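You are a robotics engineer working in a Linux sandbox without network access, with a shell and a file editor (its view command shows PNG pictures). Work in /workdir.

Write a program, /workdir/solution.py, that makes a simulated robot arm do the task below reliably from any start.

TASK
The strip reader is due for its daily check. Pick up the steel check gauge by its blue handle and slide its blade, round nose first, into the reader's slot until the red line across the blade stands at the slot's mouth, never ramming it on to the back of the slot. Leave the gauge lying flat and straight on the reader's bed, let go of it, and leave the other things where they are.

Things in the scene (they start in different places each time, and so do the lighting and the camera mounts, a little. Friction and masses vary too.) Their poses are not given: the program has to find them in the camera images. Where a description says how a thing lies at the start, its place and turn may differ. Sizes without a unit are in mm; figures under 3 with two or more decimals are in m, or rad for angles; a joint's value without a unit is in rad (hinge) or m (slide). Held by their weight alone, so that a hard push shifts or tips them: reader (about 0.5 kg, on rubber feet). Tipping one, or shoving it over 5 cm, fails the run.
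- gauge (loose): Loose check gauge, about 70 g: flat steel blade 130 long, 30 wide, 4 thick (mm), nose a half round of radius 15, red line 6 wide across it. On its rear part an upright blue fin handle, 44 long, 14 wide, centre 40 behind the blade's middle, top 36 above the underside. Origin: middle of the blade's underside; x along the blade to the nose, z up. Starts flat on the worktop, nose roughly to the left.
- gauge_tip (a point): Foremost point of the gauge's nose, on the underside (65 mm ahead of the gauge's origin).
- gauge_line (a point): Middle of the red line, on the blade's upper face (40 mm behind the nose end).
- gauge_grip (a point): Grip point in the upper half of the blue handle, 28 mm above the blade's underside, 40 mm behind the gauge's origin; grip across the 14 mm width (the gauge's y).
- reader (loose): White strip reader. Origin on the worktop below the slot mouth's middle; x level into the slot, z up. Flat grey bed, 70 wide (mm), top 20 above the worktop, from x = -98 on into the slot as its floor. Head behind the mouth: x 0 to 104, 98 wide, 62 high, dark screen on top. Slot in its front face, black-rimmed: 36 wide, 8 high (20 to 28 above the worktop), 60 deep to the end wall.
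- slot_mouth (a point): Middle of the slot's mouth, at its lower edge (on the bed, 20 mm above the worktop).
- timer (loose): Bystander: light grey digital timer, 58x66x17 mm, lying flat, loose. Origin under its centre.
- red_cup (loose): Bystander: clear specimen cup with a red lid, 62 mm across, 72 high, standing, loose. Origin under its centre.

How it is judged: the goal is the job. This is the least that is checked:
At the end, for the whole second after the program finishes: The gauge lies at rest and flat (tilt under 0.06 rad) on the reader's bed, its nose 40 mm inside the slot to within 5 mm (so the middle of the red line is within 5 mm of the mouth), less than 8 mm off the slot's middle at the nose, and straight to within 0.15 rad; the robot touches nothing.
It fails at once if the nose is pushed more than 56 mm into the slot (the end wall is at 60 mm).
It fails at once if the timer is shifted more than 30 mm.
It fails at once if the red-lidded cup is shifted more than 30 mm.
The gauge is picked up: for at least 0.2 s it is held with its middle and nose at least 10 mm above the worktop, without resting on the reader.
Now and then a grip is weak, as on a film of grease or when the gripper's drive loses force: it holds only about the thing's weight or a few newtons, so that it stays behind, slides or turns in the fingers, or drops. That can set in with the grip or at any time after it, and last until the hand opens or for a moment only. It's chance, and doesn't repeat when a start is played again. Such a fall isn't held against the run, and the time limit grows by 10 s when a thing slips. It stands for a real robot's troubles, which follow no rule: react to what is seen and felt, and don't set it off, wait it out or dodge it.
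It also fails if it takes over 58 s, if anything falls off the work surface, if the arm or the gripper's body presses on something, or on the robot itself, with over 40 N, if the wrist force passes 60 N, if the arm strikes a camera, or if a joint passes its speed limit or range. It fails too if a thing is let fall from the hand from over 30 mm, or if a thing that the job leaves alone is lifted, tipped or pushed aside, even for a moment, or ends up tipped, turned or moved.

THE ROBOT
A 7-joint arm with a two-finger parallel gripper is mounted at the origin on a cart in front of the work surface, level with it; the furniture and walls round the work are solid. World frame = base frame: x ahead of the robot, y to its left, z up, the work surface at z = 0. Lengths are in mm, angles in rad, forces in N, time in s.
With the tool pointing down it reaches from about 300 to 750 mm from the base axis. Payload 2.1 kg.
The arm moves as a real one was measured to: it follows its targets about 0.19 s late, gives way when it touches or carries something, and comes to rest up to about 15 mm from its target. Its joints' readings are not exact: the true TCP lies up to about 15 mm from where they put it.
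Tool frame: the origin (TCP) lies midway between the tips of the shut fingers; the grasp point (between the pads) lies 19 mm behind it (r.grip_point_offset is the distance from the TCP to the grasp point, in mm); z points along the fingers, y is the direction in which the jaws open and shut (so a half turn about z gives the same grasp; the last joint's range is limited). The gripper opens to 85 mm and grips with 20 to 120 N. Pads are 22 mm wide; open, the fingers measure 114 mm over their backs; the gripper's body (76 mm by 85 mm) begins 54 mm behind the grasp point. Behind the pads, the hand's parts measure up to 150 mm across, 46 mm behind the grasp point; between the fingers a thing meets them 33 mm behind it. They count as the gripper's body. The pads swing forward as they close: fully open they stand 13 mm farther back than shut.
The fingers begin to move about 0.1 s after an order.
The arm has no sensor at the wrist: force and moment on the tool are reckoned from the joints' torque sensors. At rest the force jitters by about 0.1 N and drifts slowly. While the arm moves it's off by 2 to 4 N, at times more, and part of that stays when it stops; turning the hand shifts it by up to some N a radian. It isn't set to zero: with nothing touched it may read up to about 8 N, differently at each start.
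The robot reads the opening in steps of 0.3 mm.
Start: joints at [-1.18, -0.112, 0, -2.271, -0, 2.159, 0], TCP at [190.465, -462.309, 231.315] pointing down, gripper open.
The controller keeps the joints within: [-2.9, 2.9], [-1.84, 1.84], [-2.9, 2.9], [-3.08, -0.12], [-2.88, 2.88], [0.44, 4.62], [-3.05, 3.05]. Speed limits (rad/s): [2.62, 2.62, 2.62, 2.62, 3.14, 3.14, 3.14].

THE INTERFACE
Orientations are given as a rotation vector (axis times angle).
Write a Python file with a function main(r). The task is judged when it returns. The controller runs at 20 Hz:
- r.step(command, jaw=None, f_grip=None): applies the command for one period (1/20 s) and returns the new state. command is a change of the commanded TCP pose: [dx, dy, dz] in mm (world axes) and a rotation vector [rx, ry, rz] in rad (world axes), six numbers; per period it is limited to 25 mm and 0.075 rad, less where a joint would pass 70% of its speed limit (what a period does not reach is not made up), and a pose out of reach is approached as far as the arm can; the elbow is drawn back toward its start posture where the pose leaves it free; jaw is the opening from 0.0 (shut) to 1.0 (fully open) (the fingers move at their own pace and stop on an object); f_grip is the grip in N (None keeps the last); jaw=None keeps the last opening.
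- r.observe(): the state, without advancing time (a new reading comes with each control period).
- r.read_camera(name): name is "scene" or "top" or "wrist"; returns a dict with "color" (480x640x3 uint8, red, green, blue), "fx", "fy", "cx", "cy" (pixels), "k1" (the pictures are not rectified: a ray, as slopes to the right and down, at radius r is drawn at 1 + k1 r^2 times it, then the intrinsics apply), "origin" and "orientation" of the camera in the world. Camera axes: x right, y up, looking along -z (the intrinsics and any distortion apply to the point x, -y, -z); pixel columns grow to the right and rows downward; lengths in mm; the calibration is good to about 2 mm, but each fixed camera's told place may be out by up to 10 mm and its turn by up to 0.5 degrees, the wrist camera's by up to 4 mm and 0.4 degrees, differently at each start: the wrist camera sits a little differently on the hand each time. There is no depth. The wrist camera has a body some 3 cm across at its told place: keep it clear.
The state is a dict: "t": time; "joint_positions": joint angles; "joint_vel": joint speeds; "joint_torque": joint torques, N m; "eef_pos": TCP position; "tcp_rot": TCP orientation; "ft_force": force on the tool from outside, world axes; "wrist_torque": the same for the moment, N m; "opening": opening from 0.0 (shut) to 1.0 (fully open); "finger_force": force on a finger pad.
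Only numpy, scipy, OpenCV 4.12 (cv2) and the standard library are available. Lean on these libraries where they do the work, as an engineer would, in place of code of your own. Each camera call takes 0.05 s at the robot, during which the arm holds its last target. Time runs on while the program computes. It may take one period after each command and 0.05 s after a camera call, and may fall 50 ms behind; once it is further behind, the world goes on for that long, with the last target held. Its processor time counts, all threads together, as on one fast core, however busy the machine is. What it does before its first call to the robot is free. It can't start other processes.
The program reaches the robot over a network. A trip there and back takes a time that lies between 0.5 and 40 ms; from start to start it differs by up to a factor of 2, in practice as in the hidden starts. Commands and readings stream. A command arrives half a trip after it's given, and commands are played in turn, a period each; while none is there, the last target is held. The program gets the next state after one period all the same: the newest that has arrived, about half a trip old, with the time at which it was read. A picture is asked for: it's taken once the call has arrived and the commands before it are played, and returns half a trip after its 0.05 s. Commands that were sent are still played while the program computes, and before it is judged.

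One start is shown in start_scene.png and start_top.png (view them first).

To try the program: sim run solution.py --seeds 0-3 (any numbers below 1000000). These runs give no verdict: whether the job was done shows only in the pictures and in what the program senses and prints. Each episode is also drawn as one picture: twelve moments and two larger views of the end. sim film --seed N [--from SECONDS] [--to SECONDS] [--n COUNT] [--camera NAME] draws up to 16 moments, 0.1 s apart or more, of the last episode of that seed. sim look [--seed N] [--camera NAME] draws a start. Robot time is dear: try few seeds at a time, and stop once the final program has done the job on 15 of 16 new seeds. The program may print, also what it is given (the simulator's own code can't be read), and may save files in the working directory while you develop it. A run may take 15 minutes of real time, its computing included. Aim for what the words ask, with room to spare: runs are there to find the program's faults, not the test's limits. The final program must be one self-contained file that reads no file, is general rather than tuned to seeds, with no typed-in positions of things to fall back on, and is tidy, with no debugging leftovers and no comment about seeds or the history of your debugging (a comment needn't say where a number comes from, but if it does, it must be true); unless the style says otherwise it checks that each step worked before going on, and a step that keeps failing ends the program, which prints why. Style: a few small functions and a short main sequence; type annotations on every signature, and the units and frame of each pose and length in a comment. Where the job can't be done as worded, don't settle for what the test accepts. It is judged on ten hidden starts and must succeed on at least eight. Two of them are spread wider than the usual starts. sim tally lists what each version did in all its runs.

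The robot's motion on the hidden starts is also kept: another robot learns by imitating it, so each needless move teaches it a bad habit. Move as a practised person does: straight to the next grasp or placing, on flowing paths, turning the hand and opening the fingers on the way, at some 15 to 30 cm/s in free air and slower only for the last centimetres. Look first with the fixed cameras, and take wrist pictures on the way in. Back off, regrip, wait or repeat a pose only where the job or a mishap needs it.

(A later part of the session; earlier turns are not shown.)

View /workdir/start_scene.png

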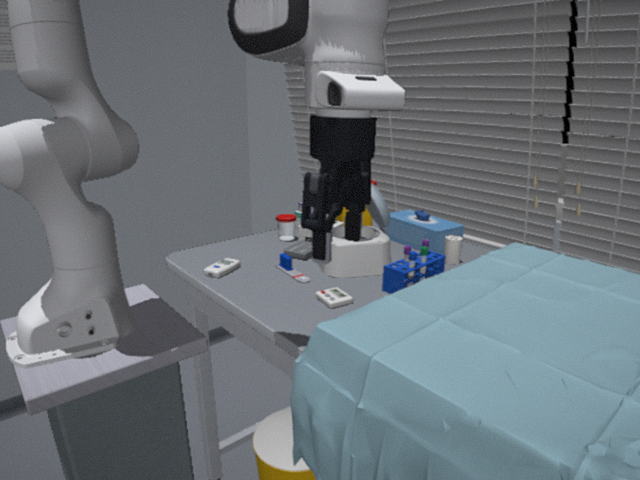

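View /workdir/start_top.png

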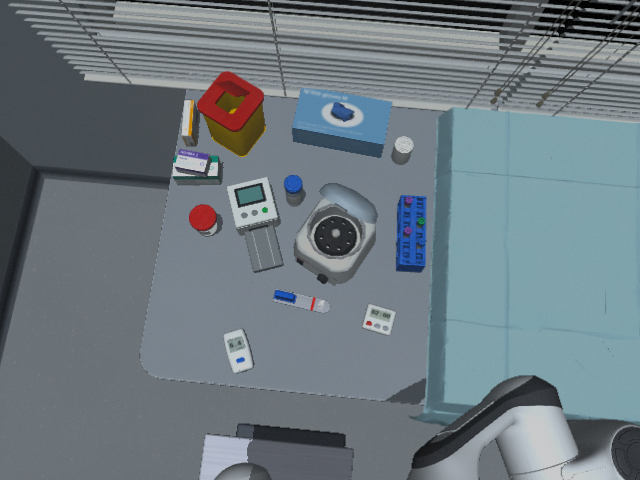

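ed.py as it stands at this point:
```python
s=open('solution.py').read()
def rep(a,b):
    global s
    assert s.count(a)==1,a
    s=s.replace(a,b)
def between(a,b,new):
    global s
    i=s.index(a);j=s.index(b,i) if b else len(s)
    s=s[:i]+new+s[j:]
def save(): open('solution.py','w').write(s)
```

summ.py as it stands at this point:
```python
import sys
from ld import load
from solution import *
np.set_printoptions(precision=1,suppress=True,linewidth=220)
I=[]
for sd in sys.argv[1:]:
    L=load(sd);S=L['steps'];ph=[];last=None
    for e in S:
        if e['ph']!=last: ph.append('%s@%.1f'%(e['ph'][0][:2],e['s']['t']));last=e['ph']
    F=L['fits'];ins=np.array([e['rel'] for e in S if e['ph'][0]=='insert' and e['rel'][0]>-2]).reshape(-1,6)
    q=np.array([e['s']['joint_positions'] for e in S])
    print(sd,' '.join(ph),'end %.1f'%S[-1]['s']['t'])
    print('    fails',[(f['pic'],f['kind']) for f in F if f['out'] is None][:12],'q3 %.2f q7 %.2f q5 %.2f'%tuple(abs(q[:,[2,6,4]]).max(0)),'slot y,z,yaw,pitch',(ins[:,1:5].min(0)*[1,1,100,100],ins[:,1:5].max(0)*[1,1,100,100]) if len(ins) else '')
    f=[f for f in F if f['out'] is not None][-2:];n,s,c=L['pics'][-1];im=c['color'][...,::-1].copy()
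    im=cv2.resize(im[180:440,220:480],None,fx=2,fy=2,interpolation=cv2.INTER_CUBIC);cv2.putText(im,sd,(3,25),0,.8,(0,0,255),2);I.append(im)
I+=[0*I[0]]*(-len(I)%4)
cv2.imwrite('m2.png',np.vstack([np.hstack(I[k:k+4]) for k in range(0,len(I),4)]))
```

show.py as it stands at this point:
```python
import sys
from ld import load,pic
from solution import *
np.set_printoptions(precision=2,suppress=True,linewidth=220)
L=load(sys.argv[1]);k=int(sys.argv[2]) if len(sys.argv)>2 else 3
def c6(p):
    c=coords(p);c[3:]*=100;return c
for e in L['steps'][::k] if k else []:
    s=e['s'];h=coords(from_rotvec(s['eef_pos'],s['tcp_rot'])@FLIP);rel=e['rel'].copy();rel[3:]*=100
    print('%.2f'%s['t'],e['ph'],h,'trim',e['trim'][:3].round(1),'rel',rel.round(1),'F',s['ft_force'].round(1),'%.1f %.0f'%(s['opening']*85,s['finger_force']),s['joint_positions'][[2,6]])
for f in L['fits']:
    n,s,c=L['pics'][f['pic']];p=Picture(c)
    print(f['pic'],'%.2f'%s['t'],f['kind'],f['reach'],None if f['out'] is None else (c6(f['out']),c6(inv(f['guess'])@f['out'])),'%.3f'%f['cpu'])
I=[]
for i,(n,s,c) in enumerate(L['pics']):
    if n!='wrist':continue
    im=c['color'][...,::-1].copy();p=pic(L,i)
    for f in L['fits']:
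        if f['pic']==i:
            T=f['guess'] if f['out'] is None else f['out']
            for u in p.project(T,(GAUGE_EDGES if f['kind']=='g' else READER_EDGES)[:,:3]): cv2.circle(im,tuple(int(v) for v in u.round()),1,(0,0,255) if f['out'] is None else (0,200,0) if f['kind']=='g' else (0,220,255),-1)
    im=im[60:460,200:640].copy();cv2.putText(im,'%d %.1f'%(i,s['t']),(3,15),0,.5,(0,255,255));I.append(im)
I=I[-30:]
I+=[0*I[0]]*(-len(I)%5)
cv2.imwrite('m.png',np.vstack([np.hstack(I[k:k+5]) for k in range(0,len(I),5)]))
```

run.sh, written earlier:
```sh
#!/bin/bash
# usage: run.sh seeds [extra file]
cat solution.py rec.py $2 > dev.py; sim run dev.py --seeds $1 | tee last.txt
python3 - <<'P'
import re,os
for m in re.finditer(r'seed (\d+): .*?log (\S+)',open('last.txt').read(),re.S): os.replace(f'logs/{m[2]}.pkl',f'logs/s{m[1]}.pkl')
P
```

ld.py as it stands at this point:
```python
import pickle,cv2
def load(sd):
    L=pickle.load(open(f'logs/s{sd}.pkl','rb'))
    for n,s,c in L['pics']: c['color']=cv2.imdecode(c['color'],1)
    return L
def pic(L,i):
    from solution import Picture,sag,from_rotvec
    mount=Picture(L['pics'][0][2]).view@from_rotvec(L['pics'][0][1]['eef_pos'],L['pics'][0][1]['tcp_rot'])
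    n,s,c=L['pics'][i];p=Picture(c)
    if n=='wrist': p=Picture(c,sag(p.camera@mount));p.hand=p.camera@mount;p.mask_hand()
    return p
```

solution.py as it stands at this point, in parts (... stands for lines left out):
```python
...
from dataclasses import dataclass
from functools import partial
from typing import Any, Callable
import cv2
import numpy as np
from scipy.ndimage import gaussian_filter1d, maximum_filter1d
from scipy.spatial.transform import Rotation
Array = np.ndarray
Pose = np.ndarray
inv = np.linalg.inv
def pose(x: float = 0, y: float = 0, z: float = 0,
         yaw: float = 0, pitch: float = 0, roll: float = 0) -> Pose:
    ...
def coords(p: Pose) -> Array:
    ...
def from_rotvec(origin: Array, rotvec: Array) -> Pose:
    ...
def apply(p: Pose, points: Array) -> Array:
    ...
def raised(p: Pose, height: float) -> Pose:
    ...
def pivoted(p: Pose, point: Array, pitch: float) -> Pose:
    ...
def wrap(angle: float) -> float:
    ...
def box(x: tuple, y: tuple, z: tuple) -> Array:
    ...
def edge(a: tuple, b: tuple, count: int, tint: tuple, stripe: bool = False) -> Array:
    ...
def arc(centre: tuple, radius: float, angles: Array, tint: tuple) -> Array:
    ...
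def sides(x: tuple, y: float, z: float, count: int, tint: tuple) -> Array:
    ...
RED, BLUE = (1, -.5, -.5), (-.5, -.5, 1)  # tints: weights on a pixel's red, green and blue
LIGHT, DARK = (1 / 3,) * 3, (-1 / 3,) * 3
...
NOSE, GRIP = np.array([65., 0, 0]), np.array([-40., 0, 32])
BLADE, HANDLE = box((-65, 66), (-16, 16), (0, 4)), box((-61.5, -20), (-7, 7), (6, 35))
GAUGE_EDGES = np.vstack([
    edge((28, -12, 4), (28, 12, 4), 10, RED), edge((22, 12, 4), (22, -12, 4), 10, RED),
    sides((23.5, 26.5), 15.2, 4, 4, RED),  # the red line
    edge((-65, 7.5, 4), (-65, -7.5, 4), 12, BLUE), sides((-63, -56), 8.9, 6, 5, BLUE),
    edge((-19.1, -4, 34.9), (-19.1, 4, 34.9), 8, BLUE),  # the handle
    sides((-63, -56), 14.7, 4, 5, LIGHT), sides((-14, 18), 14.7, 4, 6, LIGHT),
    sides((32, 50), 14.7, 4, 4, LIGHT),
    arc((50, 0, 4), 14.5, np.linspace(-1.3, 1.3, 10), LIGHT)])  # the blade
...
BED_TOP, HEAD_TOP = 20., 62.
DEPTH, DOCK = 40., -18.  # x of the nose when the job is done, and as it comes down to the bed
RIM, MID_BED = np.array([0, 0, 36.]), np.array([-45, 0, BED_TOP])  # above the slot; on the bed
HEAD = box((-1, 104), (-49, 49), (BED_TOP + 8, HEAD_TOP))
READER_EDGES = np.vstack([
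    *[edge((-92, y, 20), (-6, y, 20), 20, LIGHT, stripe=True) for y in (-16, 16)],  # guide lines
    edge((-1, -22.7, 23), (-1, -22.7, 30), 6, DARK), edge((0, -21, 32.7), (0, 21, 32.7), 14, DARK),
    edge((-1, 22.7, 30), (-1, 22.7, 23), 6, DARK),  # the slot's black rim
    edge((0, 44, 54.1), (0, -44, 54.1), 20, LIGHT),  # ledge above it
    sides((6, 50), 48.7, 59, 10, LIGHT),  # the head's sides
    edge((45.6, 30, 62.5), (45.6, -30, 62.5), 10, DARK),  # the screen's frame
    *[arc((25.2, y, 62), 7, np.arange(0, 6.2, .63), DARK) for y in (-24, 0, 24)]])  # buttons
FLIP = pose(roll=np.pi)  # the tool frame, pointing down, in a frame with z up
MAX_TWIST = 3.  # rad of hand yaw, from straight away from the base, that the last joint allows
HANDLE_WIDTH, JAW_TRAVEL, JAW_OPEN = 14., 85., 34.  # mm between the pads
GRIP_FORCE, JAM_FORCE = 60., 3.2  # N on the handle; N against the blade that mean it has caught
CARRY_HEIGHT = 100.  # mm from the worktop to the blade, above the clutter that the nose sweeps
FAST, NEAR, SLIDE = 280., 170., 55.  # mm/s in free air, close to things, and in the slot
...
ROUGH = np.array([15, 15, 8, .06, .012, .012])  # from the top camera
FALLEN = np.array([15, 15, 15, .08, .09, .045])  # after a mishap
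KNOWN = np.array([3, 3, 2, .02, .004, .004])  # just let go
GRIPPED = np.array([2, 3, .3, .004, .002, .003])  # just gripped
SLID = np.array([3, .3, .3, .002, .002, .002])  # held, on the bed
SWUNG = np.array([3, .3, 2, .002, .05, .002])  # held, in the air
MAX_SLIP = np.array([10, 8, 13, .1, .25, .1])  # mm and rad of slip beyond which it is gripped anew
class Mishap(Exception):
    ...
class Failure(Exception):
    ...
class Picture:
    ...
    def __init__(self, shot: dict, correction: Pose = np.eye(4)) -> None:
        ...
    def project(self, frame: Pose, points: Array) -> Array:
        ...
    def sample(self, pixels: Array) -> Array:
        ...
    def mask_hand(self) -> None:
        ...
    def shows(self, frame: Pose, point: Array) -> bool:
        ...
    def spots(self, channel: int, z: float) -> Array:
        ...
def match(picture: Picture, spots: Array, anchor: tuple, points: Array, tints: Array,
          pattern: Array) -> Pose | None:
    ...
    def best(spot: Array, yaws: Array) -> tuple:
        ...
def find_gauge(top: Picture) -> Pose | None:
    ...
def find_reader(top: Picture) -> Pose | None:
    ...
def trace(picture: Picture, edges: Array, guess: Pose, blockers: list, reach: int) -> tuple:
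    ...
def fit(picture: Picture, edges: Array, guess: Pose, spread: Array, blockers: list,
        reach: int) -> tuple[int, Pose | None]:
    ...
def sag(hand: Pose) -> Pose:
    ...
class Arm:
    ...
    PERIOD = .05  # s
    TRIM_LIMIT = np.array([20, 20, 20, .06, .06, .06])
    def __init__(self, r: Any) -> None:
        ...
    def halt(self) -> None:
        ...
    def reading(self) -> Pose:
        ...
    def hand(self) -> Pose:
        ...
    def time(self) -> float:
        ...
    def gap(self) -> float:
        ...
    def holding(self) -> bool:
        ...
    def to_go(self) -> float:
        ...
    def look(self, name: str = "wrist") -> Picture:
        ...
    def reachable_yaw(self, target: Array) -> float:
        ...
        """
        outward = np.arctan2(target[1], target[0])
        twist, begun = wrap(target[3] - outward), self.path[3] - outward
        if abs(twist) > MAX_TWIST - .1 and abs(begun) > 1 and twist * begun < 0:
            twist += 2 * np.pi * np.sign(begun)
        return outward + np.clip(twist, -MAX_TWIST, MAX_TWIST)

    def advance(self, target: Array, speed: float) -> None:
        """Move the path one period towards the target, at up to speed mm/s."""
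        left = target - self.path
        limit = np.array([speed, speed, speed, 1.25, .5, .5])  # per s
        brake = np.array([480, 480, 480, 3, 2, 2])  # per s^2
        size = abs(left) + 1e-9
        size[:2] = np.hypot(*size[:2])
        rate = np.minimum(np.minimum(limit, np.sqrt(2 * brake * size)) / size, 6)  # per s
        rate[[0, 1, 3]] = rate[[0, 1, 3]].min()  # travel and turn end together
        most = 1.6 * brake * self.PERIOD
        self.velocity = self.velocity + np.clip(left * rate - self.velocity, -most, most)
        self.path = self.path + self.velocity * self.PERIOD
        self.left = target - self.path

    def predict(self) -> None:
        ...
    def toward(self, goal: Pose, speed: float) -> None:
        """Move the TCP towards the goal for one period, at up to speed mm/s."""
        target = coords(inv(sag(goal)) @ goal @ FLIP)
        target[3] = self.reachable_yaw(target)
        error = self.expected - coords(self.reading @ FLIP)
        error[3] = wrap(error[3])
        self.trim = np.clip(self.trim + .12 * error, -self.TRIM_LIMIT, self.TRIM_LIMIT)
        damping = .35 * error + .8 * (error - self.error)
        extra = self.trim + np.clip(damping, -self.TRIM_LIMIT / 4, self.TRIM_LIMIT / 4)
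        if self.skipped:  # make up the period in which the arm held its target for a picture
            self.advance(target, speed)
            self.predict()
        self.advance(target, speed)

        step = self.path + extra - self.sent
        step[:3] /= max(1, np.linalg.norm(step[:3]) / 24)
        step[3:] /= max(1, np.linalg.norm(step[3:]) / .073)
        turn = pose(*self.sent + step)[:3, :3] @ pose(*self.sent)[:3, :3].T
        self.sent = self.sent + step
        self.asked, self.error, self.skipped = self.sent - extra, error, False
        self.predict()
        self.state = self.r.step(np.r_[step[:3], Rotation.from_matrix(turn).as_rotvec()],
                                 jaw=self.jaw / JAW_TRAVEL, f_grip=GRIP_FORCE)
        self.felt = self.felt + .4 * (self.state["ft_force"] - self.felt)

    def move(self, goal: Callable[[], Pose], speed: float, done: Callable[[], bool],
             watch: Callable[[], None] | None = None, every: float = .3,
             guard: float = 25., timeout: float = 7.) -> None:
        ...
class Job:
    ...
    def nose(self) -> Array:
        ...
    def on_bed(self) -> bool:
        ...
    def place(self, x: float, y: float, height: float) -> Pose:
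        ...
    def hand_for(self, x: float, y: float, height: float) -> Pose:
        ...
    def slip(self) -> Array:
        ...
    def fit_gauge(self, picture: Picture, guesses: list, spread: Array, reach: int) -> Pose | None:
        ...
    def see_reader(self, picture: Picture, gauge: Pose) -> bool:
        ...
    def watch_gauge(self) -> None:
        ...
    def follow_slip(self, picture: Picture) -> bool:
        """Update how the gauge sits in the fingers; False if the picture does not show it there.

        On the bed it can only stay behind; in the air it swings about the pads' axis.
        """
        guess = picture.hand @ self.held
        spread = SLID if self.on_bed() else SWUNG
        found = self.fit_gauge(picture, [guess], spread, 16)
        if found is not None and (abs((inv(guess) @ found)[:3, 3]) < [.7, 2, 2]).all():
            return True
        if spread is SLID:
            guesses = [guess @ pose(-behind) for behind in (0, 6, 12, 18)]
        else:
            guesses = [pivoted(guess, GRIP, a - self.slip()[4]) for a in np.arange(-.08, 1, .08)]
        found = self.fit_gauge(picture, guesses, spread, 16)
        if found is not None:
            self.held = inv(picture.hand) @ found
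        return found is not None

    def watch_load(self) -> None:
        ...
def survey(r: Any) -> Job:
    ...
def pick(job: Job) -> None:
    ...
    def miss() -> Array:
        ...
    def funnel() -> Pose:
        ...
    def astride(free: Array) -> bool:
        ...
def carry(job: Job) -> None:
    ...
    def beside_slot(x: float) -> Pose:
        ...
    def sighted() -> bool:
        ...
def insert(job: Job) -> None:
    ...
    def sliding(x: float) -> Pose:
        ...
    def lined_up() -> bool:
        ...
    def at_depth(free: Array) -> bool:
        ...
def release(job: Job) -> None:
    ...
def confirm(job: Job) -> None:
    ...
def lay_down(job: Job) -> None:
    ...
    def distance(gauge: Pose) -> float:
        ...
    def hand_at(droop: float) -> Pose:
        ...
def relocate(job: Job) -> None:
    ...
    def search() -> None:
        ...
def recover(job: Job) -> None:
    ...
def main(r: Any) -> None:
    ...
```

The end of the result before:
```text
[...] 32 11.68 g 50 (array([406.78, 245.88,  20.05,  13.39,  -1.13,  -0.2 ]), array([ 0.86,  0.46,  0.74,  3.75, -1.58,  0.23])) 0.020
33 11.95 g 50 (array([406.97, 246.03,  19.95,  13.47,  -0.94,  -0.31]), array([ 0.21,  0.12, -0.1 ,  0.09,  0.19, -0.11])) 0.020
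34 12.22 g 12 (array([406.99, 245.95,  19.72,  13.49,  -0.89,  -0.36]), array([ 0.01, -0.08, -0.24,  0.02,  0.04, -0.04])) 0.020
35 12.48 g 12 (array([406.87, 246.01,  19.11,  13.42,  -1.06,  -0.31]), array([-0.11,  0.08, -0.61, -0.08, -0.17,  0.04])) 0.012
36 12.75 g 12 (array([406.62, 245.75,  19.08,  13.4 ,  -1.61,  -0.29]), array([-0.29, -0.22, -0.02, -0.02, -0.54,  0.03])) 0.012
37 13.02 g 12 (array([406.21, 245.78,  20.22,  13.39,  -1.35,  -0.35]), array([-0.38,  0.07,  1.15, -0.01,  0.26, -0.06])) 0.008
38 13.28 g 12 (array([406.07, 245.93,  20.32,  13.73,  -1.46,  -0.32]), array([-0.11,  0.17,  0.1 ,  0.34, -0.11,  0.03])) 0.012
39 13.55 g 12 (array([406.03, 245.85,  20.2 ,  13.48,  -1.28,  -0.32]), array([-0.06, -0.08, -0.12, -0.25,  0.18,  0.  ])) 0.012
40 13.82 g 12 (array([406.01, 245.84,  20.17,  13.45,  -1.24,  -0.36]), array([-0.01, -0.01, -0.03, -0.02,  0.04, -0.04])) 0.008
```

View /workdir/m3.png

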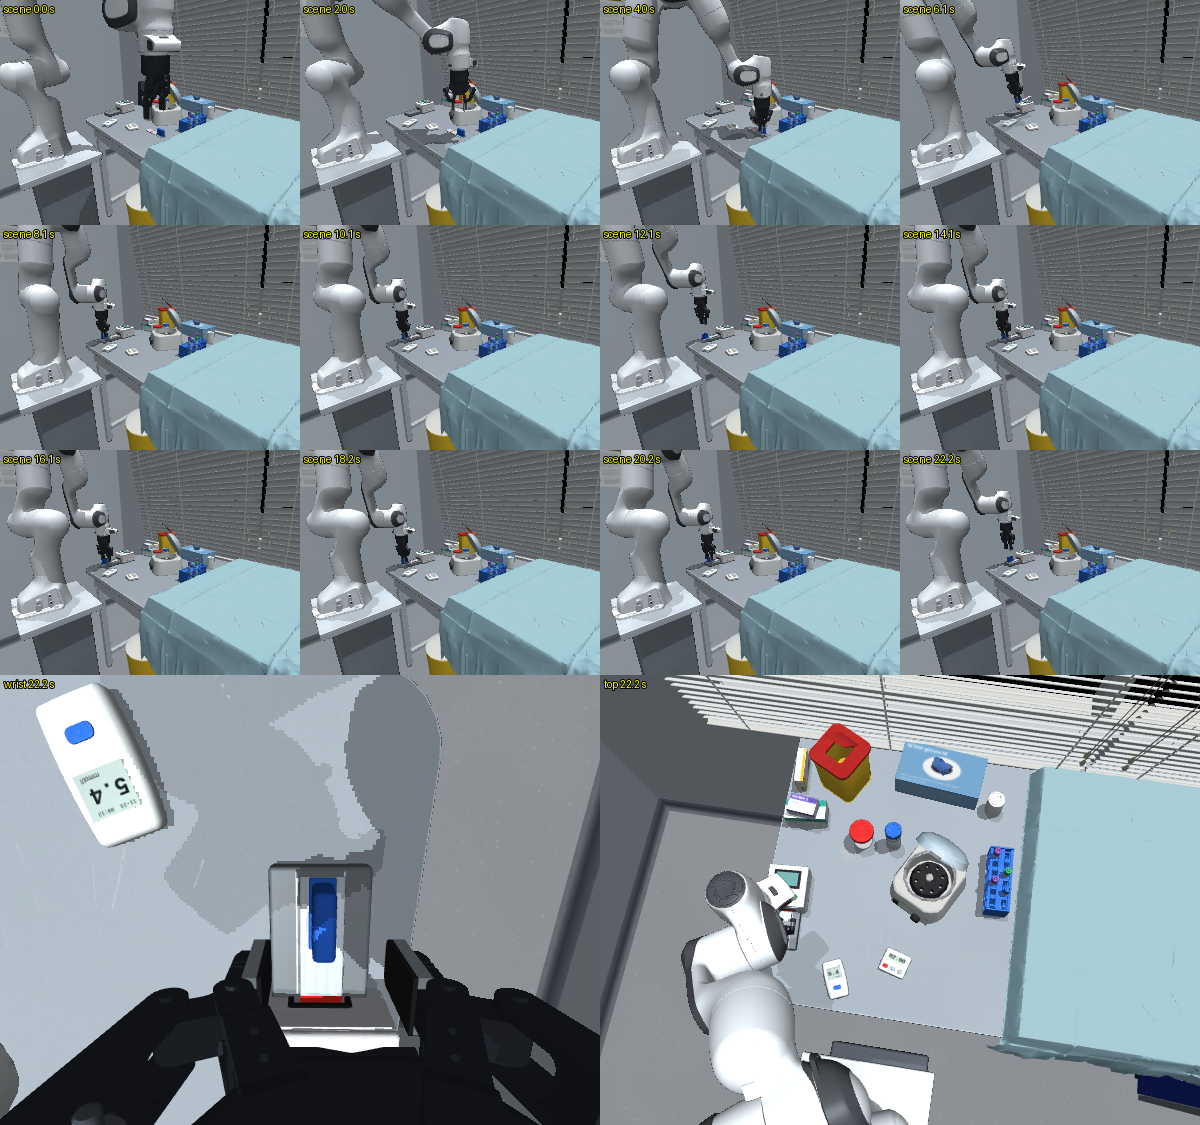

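```bash
cd /workdir && cat kin.py | head -70; python3 - <<'P'
from ld import *
import numpy as np
np.set_printoptions(precision=2,suppress=True,linewidth=200)
for sd,a,b in((2011,4.3,7.3),):
    L=load(sd)
    for e in L['steps']:
        s=e['s']
        if a<s['t']<b: print(round(s['t'],2),s['joint_positions'],s['joint_vel'],e['c'],e['trim'][[1,3]])
import glob,pickle
for fn in sorted(glob.glob('logs/s*.pkl')):
    S=pickle.load(open(fn,'rb'))['steps'];print(fn,abs(np.array([e['trim'] for e in S])).max(0),'q6',max(e['s']['joint_positions'][5] for e in S).round(2),abs(np.array([e['s']['joint_vel'] for e in S])).max(0))
P
```

```text
import numpy as np
from scipy.spatial.transform import Rotation as R
A=[0,0,0,82.5,-82.5,0,88];D=[333,0,316,0,384,0,0];AL=np.array([0,-1,1,1,-1,1,1])*np.pi/2
LO=np.array([-2.9,-1.84,-2.9,-3.08,-2.88,.44,-3.05]);HI=np.array([2.9,1.84,2.9,-.12,2.88,4.62,3.05]);VM=np.array([2.62]*4+[3.14]*3)*.7*.05
Q0=np.array([-1.18,-.112,0,-2.271,0,2.159,0]);TOOL=np.eye(4)
def fk(q):
    T=np.eye(4);ax=[];o=[]
    for a,d,al,t in zip(A,D,AL,q):
        c,s,ca,sa=np.cos(t),np.sin(t),np.cos(al),np.sin(al)
        T=T@np.array([[c,-s,0,a],[s*ca,c*ca,-sa,-d*sa],[s*sa,c*sa,ca,d*ca],[0,0,0,1]]);ax.append(T[:3,2]);o.append(T[:3,3])
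    T=T@TOOL;ax=np.array(ax);return T,np.vstack([np.cross(ax,T[:3,3]-np.array(o)).T/1000,ax.T])
def ik(q,G,k=.03,lam=1e-4):
    q0=q.copy();q=q.copy()
    for it in range(6):
        T,J=fk(q);e=np.r_[(G[:3,3]-T[:3,3])/1000,R.from_matrix(G[:3,:3]@T[:3,:3].T).as_rotvec()]
        for _ in range(2):
            P=J.T@np.linalg.inv(J@J.T+lam*np.eye(6));dq=P@e
            if it==0: dq+=k*(np.eye(7)-P@J)@((Q0-q)*[0,0,1,0,0,0,0])
            bad=((q+dq>HI)|(q+dq<LO))
            if not bad.any():break
            J=J.copy();J[:,bad]=0
        q=np.clip(q+dq,LO,HI)
    f=abs((q-q0)/VM).max()
    return (q0+(q-q0)/max(f,1)),f
4.33 [-0.55  0.09  0.1  -2.4   0.05  2.49 -1.99] [ 0.05 -0.45  0.03 -0.01  0.48 -0.43  0.1 ] [-2.2  11.89 -5.2   0.03  0.   -0.07] [-0.67  0.01]
4.38 [-0.55  0.07  0.1  -2.4   0.08  2.47 -1.98] [ 0.08 -0.38  0.08 -0.1   0.68 -0.32  0.36] [-2.18 16.42  3.53  0.03 -0.   -0.07] [-0.07  0.01]
4.42 [-0.54  0.06  0.11 -2.41  0.11  2.46 -1.96] [ 0.13 -0.31  0.11 -0.21  0.77 -0.17  0.57] [-2.14 14.2   0.49  0.01  0.   -0.05] [0.52 0.01]
4.47 [-0.53  0.04  0.12 -2.42  0.15  2.45 -1.93] [ 0.18 -0.27  0.14 -0.31  0.8  -0.07  0.7 ] [-1.78 13.06  1.23  0.01  0.   -0.05] [0.98 0.01]
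4.58 [-0.51  0.01  0.13 -2.46  0.23  2.45 -1.84] [ 0.26 -0.25  0.19 -0.39  0.48  0.    0.8 ] [-1.71 23.88  1.62  0.   -0.   -0.07] [1.19 0.01]
4.63 [-0.5   0.    0.14 -2.48  0.25  2.45 -1.8 ] [ 0.24 -0.24  0.17 -0.35  0.37 -0.    0.79] [ 0.87 12.34  4.21 -0.   -0.01 -0.07] [0.59 0.02]
4.68 [-0.48 -0.01  0.15 -2.5   0.27  2.45 -1.75] [ 0.26 -0.28  0.22 -0.38  0.44  0.12  1.07] [-0.24 16.18 -1.07  0.01 -0.01 -0.07] [-0.05  0.01]
4.73 [-0.47 -0.03  0.16 -2.52  0.29  2.47 -1.7 ] [ 0.29 -0.33  0.27 -0.44  0.47  0.35  1.28] [-0.78 14.3   0.06 -0.   -0.01 -0.06] [-0.63  0.01]
4.78 [-0.45 -0.04  0.18 -2.54  0.31  2.49 -1.63] [ 0.34 -0.37  0.32 -0.49  0.51  0.49  1.39] [-2.43 14.12 -0.4   0.   -0.   -0.05] [-1.1   0.01]
4.9 [-0.41 -0.09  0.22 -2.6   0.36  2.55 -1.46] [ 0.4  -0.38  0.37 -0.49  0.28  0.42  1.25] [-2.99 23.81 -0.43  0.    0.   -0.07] [-1.5   0.01]
4.95 [-0.39 -0.11  0.24 -2.63  0.37  2.56 -1.41] [ 0.33 -0.35  0.32 -0.43  0.23  0.31  1.09] [-2.5  12.18 -1.38  0.    0.01 -0.05] [-2.74  0.01]
5.0 [-0.38 -0.12  0.26 -2.65  0.39  2.58 -1.35] [ 0.26 -0.33  0.38 -0.4   0.24  0.31  1.3 ] [ 1.92 13.87  1.26 -0.   -0.01 -0.07] [-4.    0.01]
5.05 [-0.36 -0.14  0.28 -2.67  0.4   2.59 -1.28] [ 0.24 -0.3   0.43 -0.37  0.18  0.31  1.48] [-0.14 14.56  0.03 -0.   -0.   -0.06] [-5.11  0.  ]
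5.1 [-0.35 -0.15  0.3  -2.68  0.41  2.61 -1.2 ] [ 0.19 -0.26  0.53 -0.33  0.12  0.4   1.7 ] [-0.01 14.19  0.28 -0.   -0.   -0.05] [-5.99  0.  ]
5.22 [-0.33 -0.18  0.37 -2.72  0.41  2.66 -0.99] [ 0.21 -0.18  0.6  -0.22 -0.    0.34  1.58] [-1.19 23.97  0.09  0.   -0.   -0.07] [-6.61 -0.  ]
5.27 [-0.32 -0.19  0.4  -2.73  0.41  2.67 -0.92] [ 0.19 -0.16  0.48 -0.17  0.    0.23  1.3 ] [-1.13 13.6  -0.39  0.01  0.   -0.05] [-7.46  0.  ]
5.32 [-0.32 -0.19  0.42 -2.73  0.41  2.69 -0.85] [ 0.11 -0.13  0.52 -0.13 -0.    0.21  1.45] [-0.16 15.94 -0.03 -0.   -0.   -0.07] [-8.19 -0.  ]
5.43 [-0.31 -0.21  0.49 -2.74  0.41  2.71 -0.67] [ 0.04 -0.07  0.59 -0.05 -0.    0.17  1.4 ] [-0.37 24.   -0.2  -0.   -0.   -0.07] [-8.59 -0.  ]
5.48 [-0.3  -0.21  0.52 -2.74  0.41  2.72 -0.61] [ 0.04 -0.06  0.49 -0.03 -0.    0.12  1.15] [ 0.72 15.07 -0.76 -0.01 -0.   -0.05] [-8.77 -0.  ]
5.6 [-0.31 -0.21  0.58 -2.75  0.39  2.73 -0.45] [-0.05 -0.01  0.58 -0.   -0.29  0.14  1.37] [ 0.56 20.94  0.12  0.   -0.   -0.07] [-8.55 -0.01]
5.65 [-0.31 -0.21  0.61 -2.75  0.38  2.74 -0.39] [-0.03 -0.01  0.49 -0.   -0.22  0.09  1.15] [ 1.88  9.36 -0.19 -0.   -0.   -0.04] [-7.71 -0.01]
5.77 [-0.32 -0.21  0.67 -2.74  0.34  2.75 -0.23] [-0.15 -0.    0.54  0.05 -0.42  0.05  1.32] [ 2.15  9.42  0.42  0.   -0.   -0.03] [-6.4  -0.02]
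5.82 [-0.33 -0.21  0.7  -2.74  0.32  2.75 -0.17] [-0.1  -0.    0.41  0.06 -0.32  0.02  1.04] [ 3.51  4.33  0.53  0.01 -0.   -0.01] [-4.4  -0.02]
5.93 [-0.34 -0.21  0.74 -2.73  0.27  2.75 -0.05] [-0.08  0.01  0.23  0.1  -0.33  0.    0.82] [ 1.45  5.19 -0.78 -0.    0.   -0.02] [-2.01 -0.03]
5.98 [-0.34 -0.21  0.74 -2.72  0.26  2.75 -0.02] [-0.06  0.01  0.16  0.09 -0.26  0.    0.61] [ 1.07  3.73 -2.31  0.01  0.   -0.01] [ 0.88 -0.04]
6.1 [-0.35 -0.21  0.76 -2.71  0.22  2.75  0.06] [-0.05  0.11  0.09  0.1  -0.32  0.    0.56] [ 1.72  4.16 -0.44 -0.    0.   -0.01] [ 4.01 -0.05]
6.15 [-0.36 -0.2   0.76 -2.71  0.21  2.75  0.08] [-0.04  0.12  0.06  0.09 -0.26  0.    0.43] [ 0.06  3.67 -1.44  0.01  0.   -0.01] [ 7.35 -0.06]
6.27 [-0.36 -0.18  0.77 -2.7   0.17  2.75  0.14] [-0.    0.17  0.02  0.1  -0.28  0.    0.43] [ 3.89  3.    2.18 -0.01 -0.   -0.  ] [10.68 -0.06]
6.32 [-0.36 -0.18  0.77 -2.69  0.15  2.75  0.16] [-0.    0.16  0.02  0.09 -0.24  0.01  0.32] [-0.74  4.83  1.27  0.    0.    0.01] [13.73 -0.06]
6.37 [-0.36 -0.17  0.77 -2.69  0.14  2.75  0.17] [ 0.    0.15  0.    0.11 -0.34  0.    0.36] [-1.89  6.53 -0.43 -0.    0.02 -0.01] [16.55 -0.06]
6.42 [-0.36 -0.16  0.77 -2.68  0.12  2.75  0.19] [ 0.01  0.14  0.    0.13 -0.25  0.    0.27] [-4.73  8.26 -0.15  0.    0.02 -0.  ] [19.18 -0.06]
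6.47 [-0.36 -0.15  0.77 -2.67  0.11  2.75  0.2 ] [ 0.06  0.15 -0.    0.15 -0.22 -0.    0.32] [-7.35  8.36 -0.5   0.    0.03 -0.  ] [20.   -0.06]
6.58 [-0.34 -0.13  0.77 -2.65  0.1   2.72  0.24] [ 0.23  0.15  0.    0.22 -0.   -0.35  0.23] [-18.36  15.45  -0.42  -0.     0.05   0.  ] [20.   -0.06]
6.63 [-0.33 -0.13  0.77 -2.64  0.1   2.71  0.25] [ 0.23  0.11 -0.    0.19 -0.   -0.35  0.22] [-9.63  0.96  1.25 -0.01  0.01  0.  ] [20.   -0.06]
6.68 [-0.32 -0.12  0.77 -2.63  0.1   2.68  0.26] [ 0.31  0.08 -0.    0.21  0.   -0.65  0.24] [-8.5   9.68 -0.4   0.    0.02 -0.01] [20.   -0.06]
6.73 [-0.3  -0.12  0.77 -2.62  0.11  2.65  0.27] [ 0.38  0.01 -0.02  0.14  0.09 -0.59  0.24] [-6.2   6.73  0.93  0.    0.   -0.  ] [20.   -0.06]
6.78 [-0.28 -0.12  0.77 -2.62  0.11  2.62  0.28] [ 0.44 -0.   -0.02  0.1   0.15 -0.46  0.29] [-5.03  5.43  0.69  0.    0.    0.  ] [20.   -0.06]
6.83 [-0.25 -0.12  0.77 -2.61  0.12  2.6   0.3 ] [ 0.48  0.   -0.03  0.06  0.17 -0.29  0.29] [-4.49  3.3  -1.67 -0.    0.01 -0.  ] [20.   -0.06]
6.95 [-0.2  -0.12  0.76 -2.61  0.13  2.58  0.33] [ 0.41 -0.01 -0.05  0.    0.07 -0.12  0.27] [-5.43  3.16 -9.22 -0.    0.01 -0.  ] [20.   -0.06]
7.0 [-0.18 -0.12  0.76 -2.61  0.14  2.58  0.34] [ 0.3   0.   -0.04  0.   -0.   -0.06  0.24] [-2.28 -3.26 -6.94 -0.01  0.01 -0.  ] [20.   -0.06]
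7.05 [-0.17 -0.12  0.76 -2.61  0.14  2.58  0.36] [ 0.22  0.01 -0.04 -0.03 -0.   -0.02  0.23] [-2.79  4.68 -9.17  0.    0.    0.  ] [20.   -0.06]
7.1 [-0.16 -0.12  0.76 -2.61  0.14  2.58  0.37] [ 0.18  0.05 -0.07 -0.06 -0.03  0.    0.2 ] [-2.15  1.38 -9.42 -0.    0.   -0.  ] [20.   -0.06]
7.15 [-0.15 -0.12  0.75 -2.62  0.13  2.58  0.38] [ 0.16  0.14 -0.09 -0.07 -0.23  0.    0.31] [-0.77  1.47 -9.45 -0.    0.    0.  ] [20.   -0.06]
7.26 [-0.13 -0.09  0.74 -2.62  0.08  2.59  0.43] [ 0.13  0.37 -0.13 -0.08 -0.53  0.24  0.49] [ -0.14   1.82 -16.5    0.    -0.     0.  ] [20.   -0.06]
logs/s100.pkl [13.65 13.48 19.44  0.06  0.03  0.02] q6 2.77 [0.32 0.61 0.44 0.44 0.47 0.8  1.44]
logs/s101.pkl [8.95 6.4  4.23 0.02 0.02 0.02] q6 2.78 [0.36 0.64 0.4  0.46 0.53 0.78 1.05]
logs/s102.pkl [ 9.56 11.36  4.29  0.04  0.03  0.01] q6 2.79 [0.51 0.65 0.33 0.41 0.41 0.8  1.65]
logs/s103.pkl [8.56 7.79 4.29 0.02 0.02 0.01] q6 2.73 [0.35 0.57 0.28 0.67 0.24 0.77 0.73]
logs/s104.pkl [ 8.84 13.28  4.94  0.05  0.01  0.02] q6 2.71 [0.46 0.56 0.3  0.33 0.45 0.76 1.88]
logs/s105.pkl [8.94 6.84 4.53 0.02 0.02 0.02] q6 2.77 [0.33 0.6  0.38 0.59 0.47 0.79 1.03]
logs/s17.pkl [9.16 7.9  6.34 0.01 0.01 0.01] q6 3.0 [0.37 0.62 0.36 0.71 0.81 0.87 1.03]
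logs/s20.pkl [11.67 14.27  8.74  0.02  0.02  0.01] q6 2.75 [0.46 0.65 0.32 0.47 0.37 0.81 0.44]
logs/s2011.pkl [ 9.05 20.    5.18  0.06  0.02  0.02] q6 2.76 [0.48 0.58 0.6  0.49 0.84 0.86 1.7 ]
logs/s27.pkl [10.2   5.11  6.69  0.02  0.02  0.02] q6 2.71 [0.43 0.97 0.35 0.47 0.76 0.74 1.23]
logs/s30.pkl [6.13 6.92 4.41 0.03 0.02 0.02] q6 2.75 [0.34 0.53 0.3  0.36 0.44 0.74 1.83]
logs/s34.pkl [7.35 8.11 5.11 0.02 0.02 0.02] q6 3.13 [0.38 0.73 0.37 0.67 0.59 1.05 1.86]
logs/s41.pkl [10.8   7.58  6.72  0.03  0.01  0.02] q6 2.68 [0.64 0.5  0.62 0.28 0.4  0.87 1.79]
logs/s44.pkl [ 9.12  6.57 15.31  0.03  0.02  0.02] q6 2.71 [0.3  0.51 0.16 0.54 0.67 0.85 1.42]
logs/s5.pkl [7.81 8.24 4.85 0.03 0.02 0.02] q6 2.7 [0.34 0.54 0.41 0.39 0.69 0.74 1.86]
logs/s53.pkl [9.64 8.9  4.26 0.02 0.02 0.01] q6 2.75 [0.4  0.6  0.28 0.48 0.68 0.7  0.71]
logs/s70.pkl [12.54  9.07  8.69  0.02  0.03  0.02] q6 2.8 [0.57 0.83 0.31 0.68 0.45 0.82 0.34]
logs/s73.pkl [9.89 8.87 5.42 0.02 0.02 0.02] q6 2.73 [0.38 0.6  0.27 0.4  0.7  0.61 0.71]
```

```bash
cd /workdir && cat > e9.py <<'P'
from ed import *
rep('''    def advance(self''','''    def twist(self, change: Array) -> float:
        """About how far (rad) the last joint turns for a change of the path."""
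        x, y = self.path[:2]
        return abs(change[3] - (x * change[1] - y * change[0]) / (x * x + y * y))

    def advance(self''')
rep('''        rate[[0, 1, 3]] = rate[[0, 1, 3]].min()  # travel and turn end together
''','''        twisting = 1.4 / (self.twist(left) + 1e-9)  # per s, with the last joint at 1.4 rad/s
        rate[[0, 1, 3]] = min(*rate[[0, 1, 3]], twisting)  # travel and turn end together
''')
rep('''        self.trim = np.clip(self.trim + .12 * error, -self.TRIM_LIMIT, self.TRIM_LIMIT)
''','''        wanted = self.trim + .12 * error
        self.trim = np.clip(wanted, -self.TRIM_LIMIT, self.TRIM_LIMIT)
        self.sent = self.sent - (wanted - self.trim)  # the rest is steps the controller cut short
''')
rep('''        step[3:] /= max(1, np.linalg.norm(step[3:]) / .073)
''','''        step[3:] /= max(1, np.linalg.norm(step[3:]) / .073)
        step /= max(1, self.twist(step) / .088)
''')
rep("< [.7, 2, 2]).all()","< [1, 2, 2]).all()")
open('solution.py','w').write(__import__('ed').s)
P
cp solution.py v3_12runs.py; python3 e9.py; awk 'length>100' solution.py; python3 - <<'P'
import pickle,glob,kin
from solution import *
np.set_printoptions(precision=2,suppress=True,linewidth=200)
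for sd in (2011,104,34,5,41,27,102):
    S=pickle.load(open(f'logs/s{sd}.pkl','rb'))['steps'];s=S[0]['s']
    kin.TOOL=np.eye(4);kin.TOOL=inv(kin.fk(np.array(s['joint_positions']))[0])@from_rotvec(s['eef_pos'],s['tcp_rot'])
    o=[]
    for e in S:
        q=np.array(e['s']['joint_positions']);T,J=kin.fk(q);c=e['c'];dq=np.linalg.pinv(J)@np.r_[c[:3]/1000,c[3:]]
        x,y=T[:2,3];tw=abs(c[5]-(x*c[1]-y*c[0])/(x*x+y*y));o.append([tw,abs(dq/kin.VM).max(),abs(dq/kin.VM).argmax(),abs(dq/kin.VM).max()/max(1,tw/.088)])
    o=np.array(o);print(sd,'worst before',o[o[:,1].argmax()],'worst after',o[o[:,3].argmax()])
P
```

```text
2011 worst before [0.12 1.54 6.   1.17] worst after [0.12 1.54 6.   1.17]
104 worst before [0.13 1.14 6.   0.8 ] worst after [0.09 0.86 6.   0.83]
34 worst before [0.08 1.15 6.   1.15] worst after [0.08 1.15 6.   1.15]
5 worst before [0.1 1.  6.  0.9] worst after [0.1 1.  6.  0.9]
41 worst before [0.1  1.09 6.   1.  ] worst after [0.1  1.09 6.   1.  ]
27 worst before [0.07 0.85 6.   0.85] worst after [0.07 0.85 6.   0.85]
102 worst before [0.12 1.17 6.   0.82] worst after [0.09 0.91 6.   0.87]
```

```bash
cd /workdir && sed -i 's|self.twist(step) / .088|self.twist(step) / .08|; s|twisting = 1.4 / (self.twist(left) + 1e-9)  # per s, with the last joint at 1.4 rad/s|twisting = 1.3 / (self.twist(left) + 1e-9)  # per s, with the last joint at 1.3 rad/s|' solution.py && ./run.sh 2011,34 | grep -v drawn; python3 summ.py 2011 34;  python3 show.py 2011 3 | cut -c1-200 | awk '($2 ~ /^\(/ && $1>4)'
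```

```text
seed 2011: ran (11.61 s, 0.14 s of it while the program computed)
  peaks (forces smoothed over 0.04 s; joint_speed as a share of its limit): {'wrist_N': 4.2, 'joint_speed': 0.52}
  printed:
    Done: the nose is 38.6 mm in, 1.3 mm off the middle and turned -0.001 rad
    log 2216_-688
seed 34: ran (13.09 s, 0.21 s of it while the program computed)
  peaks (forces smoothed over 0.04 s; joint_speed as a share of its limit): {'wrist_N': 4.76, 'joint_speed': 0.48}
  printed:
    Done: the nose is 38.8 mm in, -1.5 mm off the middle and turned -0.008 rad
    log 2167_-794
2 run
2011 pi@0.2 pi@2.2 pi@3.3 ca@3.7 ca@4.0 ca@5.6 ca@6.4 ca@6.9 in@7.7 in@8.0 re@9.2 re@9.4 end 10.1
    fails [(20, 'r'), (21, 'r')] q3 0.79 q7 1.99 q5 0.41 slot y,z,yaw,pitch (array([-0.6, -1.3, -1.6, -0.3]), array([ 1.1,  0.7, -0.6,  0.8]))
34 pi@0.2 pi@2.1 pi@3.3 ca@3.7 ca@4.0 ca@6.3 ca@7.5 ca@8.0 in@8.8 in@9.4 re@10.7 re@10.9 end 11.5
    fails [(25, 'r'), (26, 'r')] q3 0.35 q7 2.91 q5 0.34 slot y,z,yaw,pitch (array([-0.2, -1.5, -1.1, -0.9]), array([ 0.3,  2. , -0.3,  0.2]))
4.12 ('carry', 636) [ 450.76 -219.33   53.7     1.57    0.01   -0.01] trim [ 0.1 -2.6  1.6] rel [ -59.4 -363.3    2.3  151.1    1.    -0.5] F [-5.7  0.1 -4.1] 12.8 60 [ 0.1  -1.99]
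4.33 ('carry', 636) [ 449.86 -208.75  102.29    1.51   -0.04   -0.01] trim [-1.4 -0.7  3.5] rel [ -54.7 -357.    55.   145.1   -2.8    1.3] F [-6.9 -1.9  0.3] 12.8 60 [ 0.1  -1.99]
4.47 ('carry', 636) [ 450.8  -183.92  116.66    1.41   -0.1    -0.02] trim [-3.6  0.9  2.6] rel [ -43.9 -340.7   82.4  138.1   -7.3    0.2] F [-6.9 -2.1  0.7] 12.8 60 [ 0.11 -1.95]
4.68 ('carry', 636) [ 443.88 -133.55  113.61    1.26   -0.16    0.02] trim [-5.7  0.3  3.2] rel [ -29.6 -295.1   90.8  122.2  -14.9    2.6] F [-7.5 -1.2 -0. ] 12.8 60 [ 0.14 -1.82]
4.90 ('carry', 636) [443.62 -84.33 116.42   1.07  -0.19   0.02] trim [-6.5 -0.4  4.6] rel [ -19.7 -267.9   93.1  110.3  -17.     4.6] F [-6.7  0.5 -1.6] 12.8 60 [ 0.19 -1.6 ]
5.05 ('carry', 636) [439.62 -52.29 117.69   0.97  -0.19   0.02] trim [-7.9 -2.6  4.7] rel [  -1.9 -228.9   97.5   93.5  -17.8    3.5] F [-6.8 -0.9 -0.1] 12.8 60 [ 0.22 -1.45]
5.27 ('carry', 636) [434.79  -5.96 117.72   0.79  -0.19   0.01] trim [-8.3 -4.7  4.9] rel [  10.9 -196.6   96.9   74.8  -17.     3. ] F [-6.4  1.3 -0.3] 12.8 60 [ 0.3  -1.18]
5.42 ('carry', 636) [432.74  21.3  118.92   0.68  -0.19   0.01] trim [-7.8 -6.6  5.1] rel [  16.8 -176.9   97.5   65.1  -16.7    2.4] F [-6.8 -1.3  0.4] 12.8 60 [ 0.35 -0.99]
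5.70 ('carry', 638) [428.51  81.54 119.67   0.46  -0.2    0.02] trim [-7.4 -8.3  4.8] rel [  28.6 -146.9   99.1   47.1  -17.1    2. ] F [-7.6 -0.2 -0.6] 12.8 60 [ 0.48 -0.6 ]
5.92 ('carry', 638) [423.85 116.45 118.98   0.33  -0.19   0.01] trim [ -6.  -10.4   4.4] rel [  33.9 -116.8   98.3   28.7  -16.7    1.5] F [-6.5  1.5 -0.4] 12.8 60 [ 0.59 -0.32]
6.20 ('carry', 638) [422.55 156.45 121.86   0.18  -0.2   -0.01] trim [ -3.3 -10.7   4.2] rel [ 35.2 -96.2  98.1  17.  -16.7  -0.1] F [-6.1  2.8 -0.8] 12.8 60 [0.75 0.04]
6.42 ('carry', 640) [427.9  168.69 123.62   0.12  -0.21  -0.01] trim [-1.1 -8.5  2.6] rel [ 44.2 -82.5 100.7   5.5 -18.   -0.8] F [-6.3  1.1 -1.5] 12.8 60 [0.79 0.19]
6.57 ('carry', 640) [431.26 172.33 122.18   0.09  -0.2   -0.01] trim [ 0.6 -4.   1.1] rel [ 47.8 -82.8  98.8   2.7 -17.7  -0.5] F [-5.6  0.4 -0.7] 12.8 60 [0.79 0.25]
6.78 ('carry', 640) [419.95 193.06 120.4    0.08  -0.14   0.  ] trim [ 1.8 -0.8  0.9] rel [ 44.1 -68.2  92.6   0.6 -13.1   0.4] F [-5.3 -0.6 -0.2] 12.8 60 [0.79 0.31]
7.00 ('carry', 641) [389.53 228.73 119.98   0.08  -0.07   0.  ] trim [2.7 0.5 1.4] rel [ 27.1 -46.4  86.2   1.3  -7.   -0.2] F [-6.6  3.4 -0.4] 12.8 60 [0.79 0.38]
7.15 ('carry', 641) [375.73 244.49 117.2    0.08  -0.06   0.  ] trim [ 2.4 -0.2  1.8] rel [  2.8 -12.4  81.6   1.5  -3.5   0.1] F [-5.   2.8  2.1] 12.8 60 [0.79 0.43]
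7.36 ('carry', 641) [362.63 245.36  95.5    0.07  -0.02  -0.01] trim [0.7 0.7 0.9] rel [-12.2  -8.7  61.7   0.1  -0.3  -1.2] F [-5.4  1.9  1. ] 12.8 60 [0.76 0.51]
7.51 ('carry', 641) [363.96 246.97  73.56   0.07  -0.03  -0.01] trim [-0.2  3.6 -1. ] rel [-13.9  -8.4  40.6  -0.1   0.   -1.3] F [-5.9  0.8  0.4] 12.8 60 [0.72 0.59]
7.72 ('insert', 666) [355.87 249.05  46.84   0.06   0.     0.01] trim [-0.3  5.6 -1.9] rel [-20.6  -5.7   8.2  -0.6   2.4   0.4] F [-5.1  0.7 -1.1] 12.8 60 [0.66 0.64]
7.92 ('insert', 666) [363.37 251.36  42.02   0.06  -0.01   0.  ] trim [ 1.3  7.1 -1.3] rel [-20.5  -4.7  -0.6  -0.3   2.6   0.3] F [-6.2  1.6 -0.1] 12.8 60 [0.59 0.68]
8.07 ('insert', 667) [368.58 254.11  42.11   0.06  -0.01   0.01] trim [ 1.1  7.8 -1.1] rel [-10.6  -1.5   0.1  -0.4   1.3   0.2] F [-6.7  2.3 -0.2] 12.8 60 [0.57 0.69]
8.28 ('insert', 667) [375.25 254.76  41.2    0.06  -0.02   0.  ] trim [ 1.3  8.  -1.3] rel [-4.8 -0.9 -0.8 -0.5  1.1  0.2] F [-7.1  2.7 -0.6] 12.8 60 [0.52 0.69]
8.43 ('insert', 667) [383.76 256.31  41.8    0.06  -0.02   0.01] trim [ 1.4  8.  -1.5] rel [ 2.8 -0.4 -0.1 -0.8  0.5  0.4] F [-6.7  2.4 -0.7] 12.8 60 [0.49 0.69]
8.64 ('insert', 667) [395.48 258.53  41.34   0.05  -0.03   0.01] trim [ 1.   7.5 -1.9] rel [15.5  0.4  0.5 -1.6 -0.2  1. ] F [-7.2  2.  -0.3] 12.8 60 [0.45 0.68]
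8.85 ('insert', 667) [406.64 258.57  40.53   0.06  -0.03   0.01] trim [ 0.8  6.6 -2. ] rel [22.8  1.1 -0.5 -1.3 -0.3  1.1] F [-6.2  1.  -0.6] 12.8 60 [0.42 0.67]
9.00 ('insert', 667) [413.67 258.72  40.47   0.06  -0.03   0.01] trim [ 0.4  6.  -2. ] rel [33.8  0.5 -1.2 -0.9 -0.1  0.8] F [-5.5  1.3 -0.1] 12.8 60 [0.4  0.66]
9.21 ('release', 677) [418.19 258.78  40.45   0.07  -0.03   0.  ] trim [-0.   5.5 -1.9] rel [39.8  1.  -1.3 -0.2 -0.1  0.4] F [-6.8  1.2  0.4] 12.8 60 [0.37 0.65]
9.36 ('release', 677) [418.99 258.53  40.34   0.07  -0.03   0.  ] trim [-0.4  5.1 -1.8] rel [39.8  1.  -1.3 -0.2 -0.1  0.4] F [-7.1  1.2  0.7] 24.7 0 [0.36 0.65]
9.51 ('release', 679) [418.91 258.09  39.74   0.07  -0.03  -0.  ] trim [-0.9  4.9 -1.6] rel [39.8  1.  -1.3 -0.2 -0.1  0.4] F [-6.6  1.8  0.7] 47.2 0 [0.34 0.64]
9.66 ('release', 679) [418.66 260.01  41.8    0.07  -0.02   0.  ] trim [-1.4  4.8 -0.7] rel [39.8  1.  -1.3 -0.2 -0.1  0.4] F [-5.6  2.2 -1.6] 49.9 0 [0.33 0.62]
9.81 ('release', 679) [420.04 260.3   57.3    0.07  -0.02   0.  ] trim [-2.1  4.1  1.5] rel [39.8  1.  -1.3 -0.2 -0.1  0.4] F [-4.8  1.6 -1.2] 49.9 0 [0.33 0.59]
9.96 ('release', 679) [422.48 260.3   85.     0.07  -0.03   0.  ] trim [-3.7  3.3  3.6] rel [39.8  1.  -1.3 -0.2 -0.1  0.4] F [-5.8  0.8  0.2] 49.9 0 [0.33 0.56]
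10.11 ('release', 679) [422.15 260.98 107.07   0.07  -0.04   0.  ] trim [-5.9  2.4  3.9] rel [39.8  1.  -1.3 -0.2 -0.1  0.4] F [-5.7  0.5  2.6] 49.9 0 [0.31 0.54]
```

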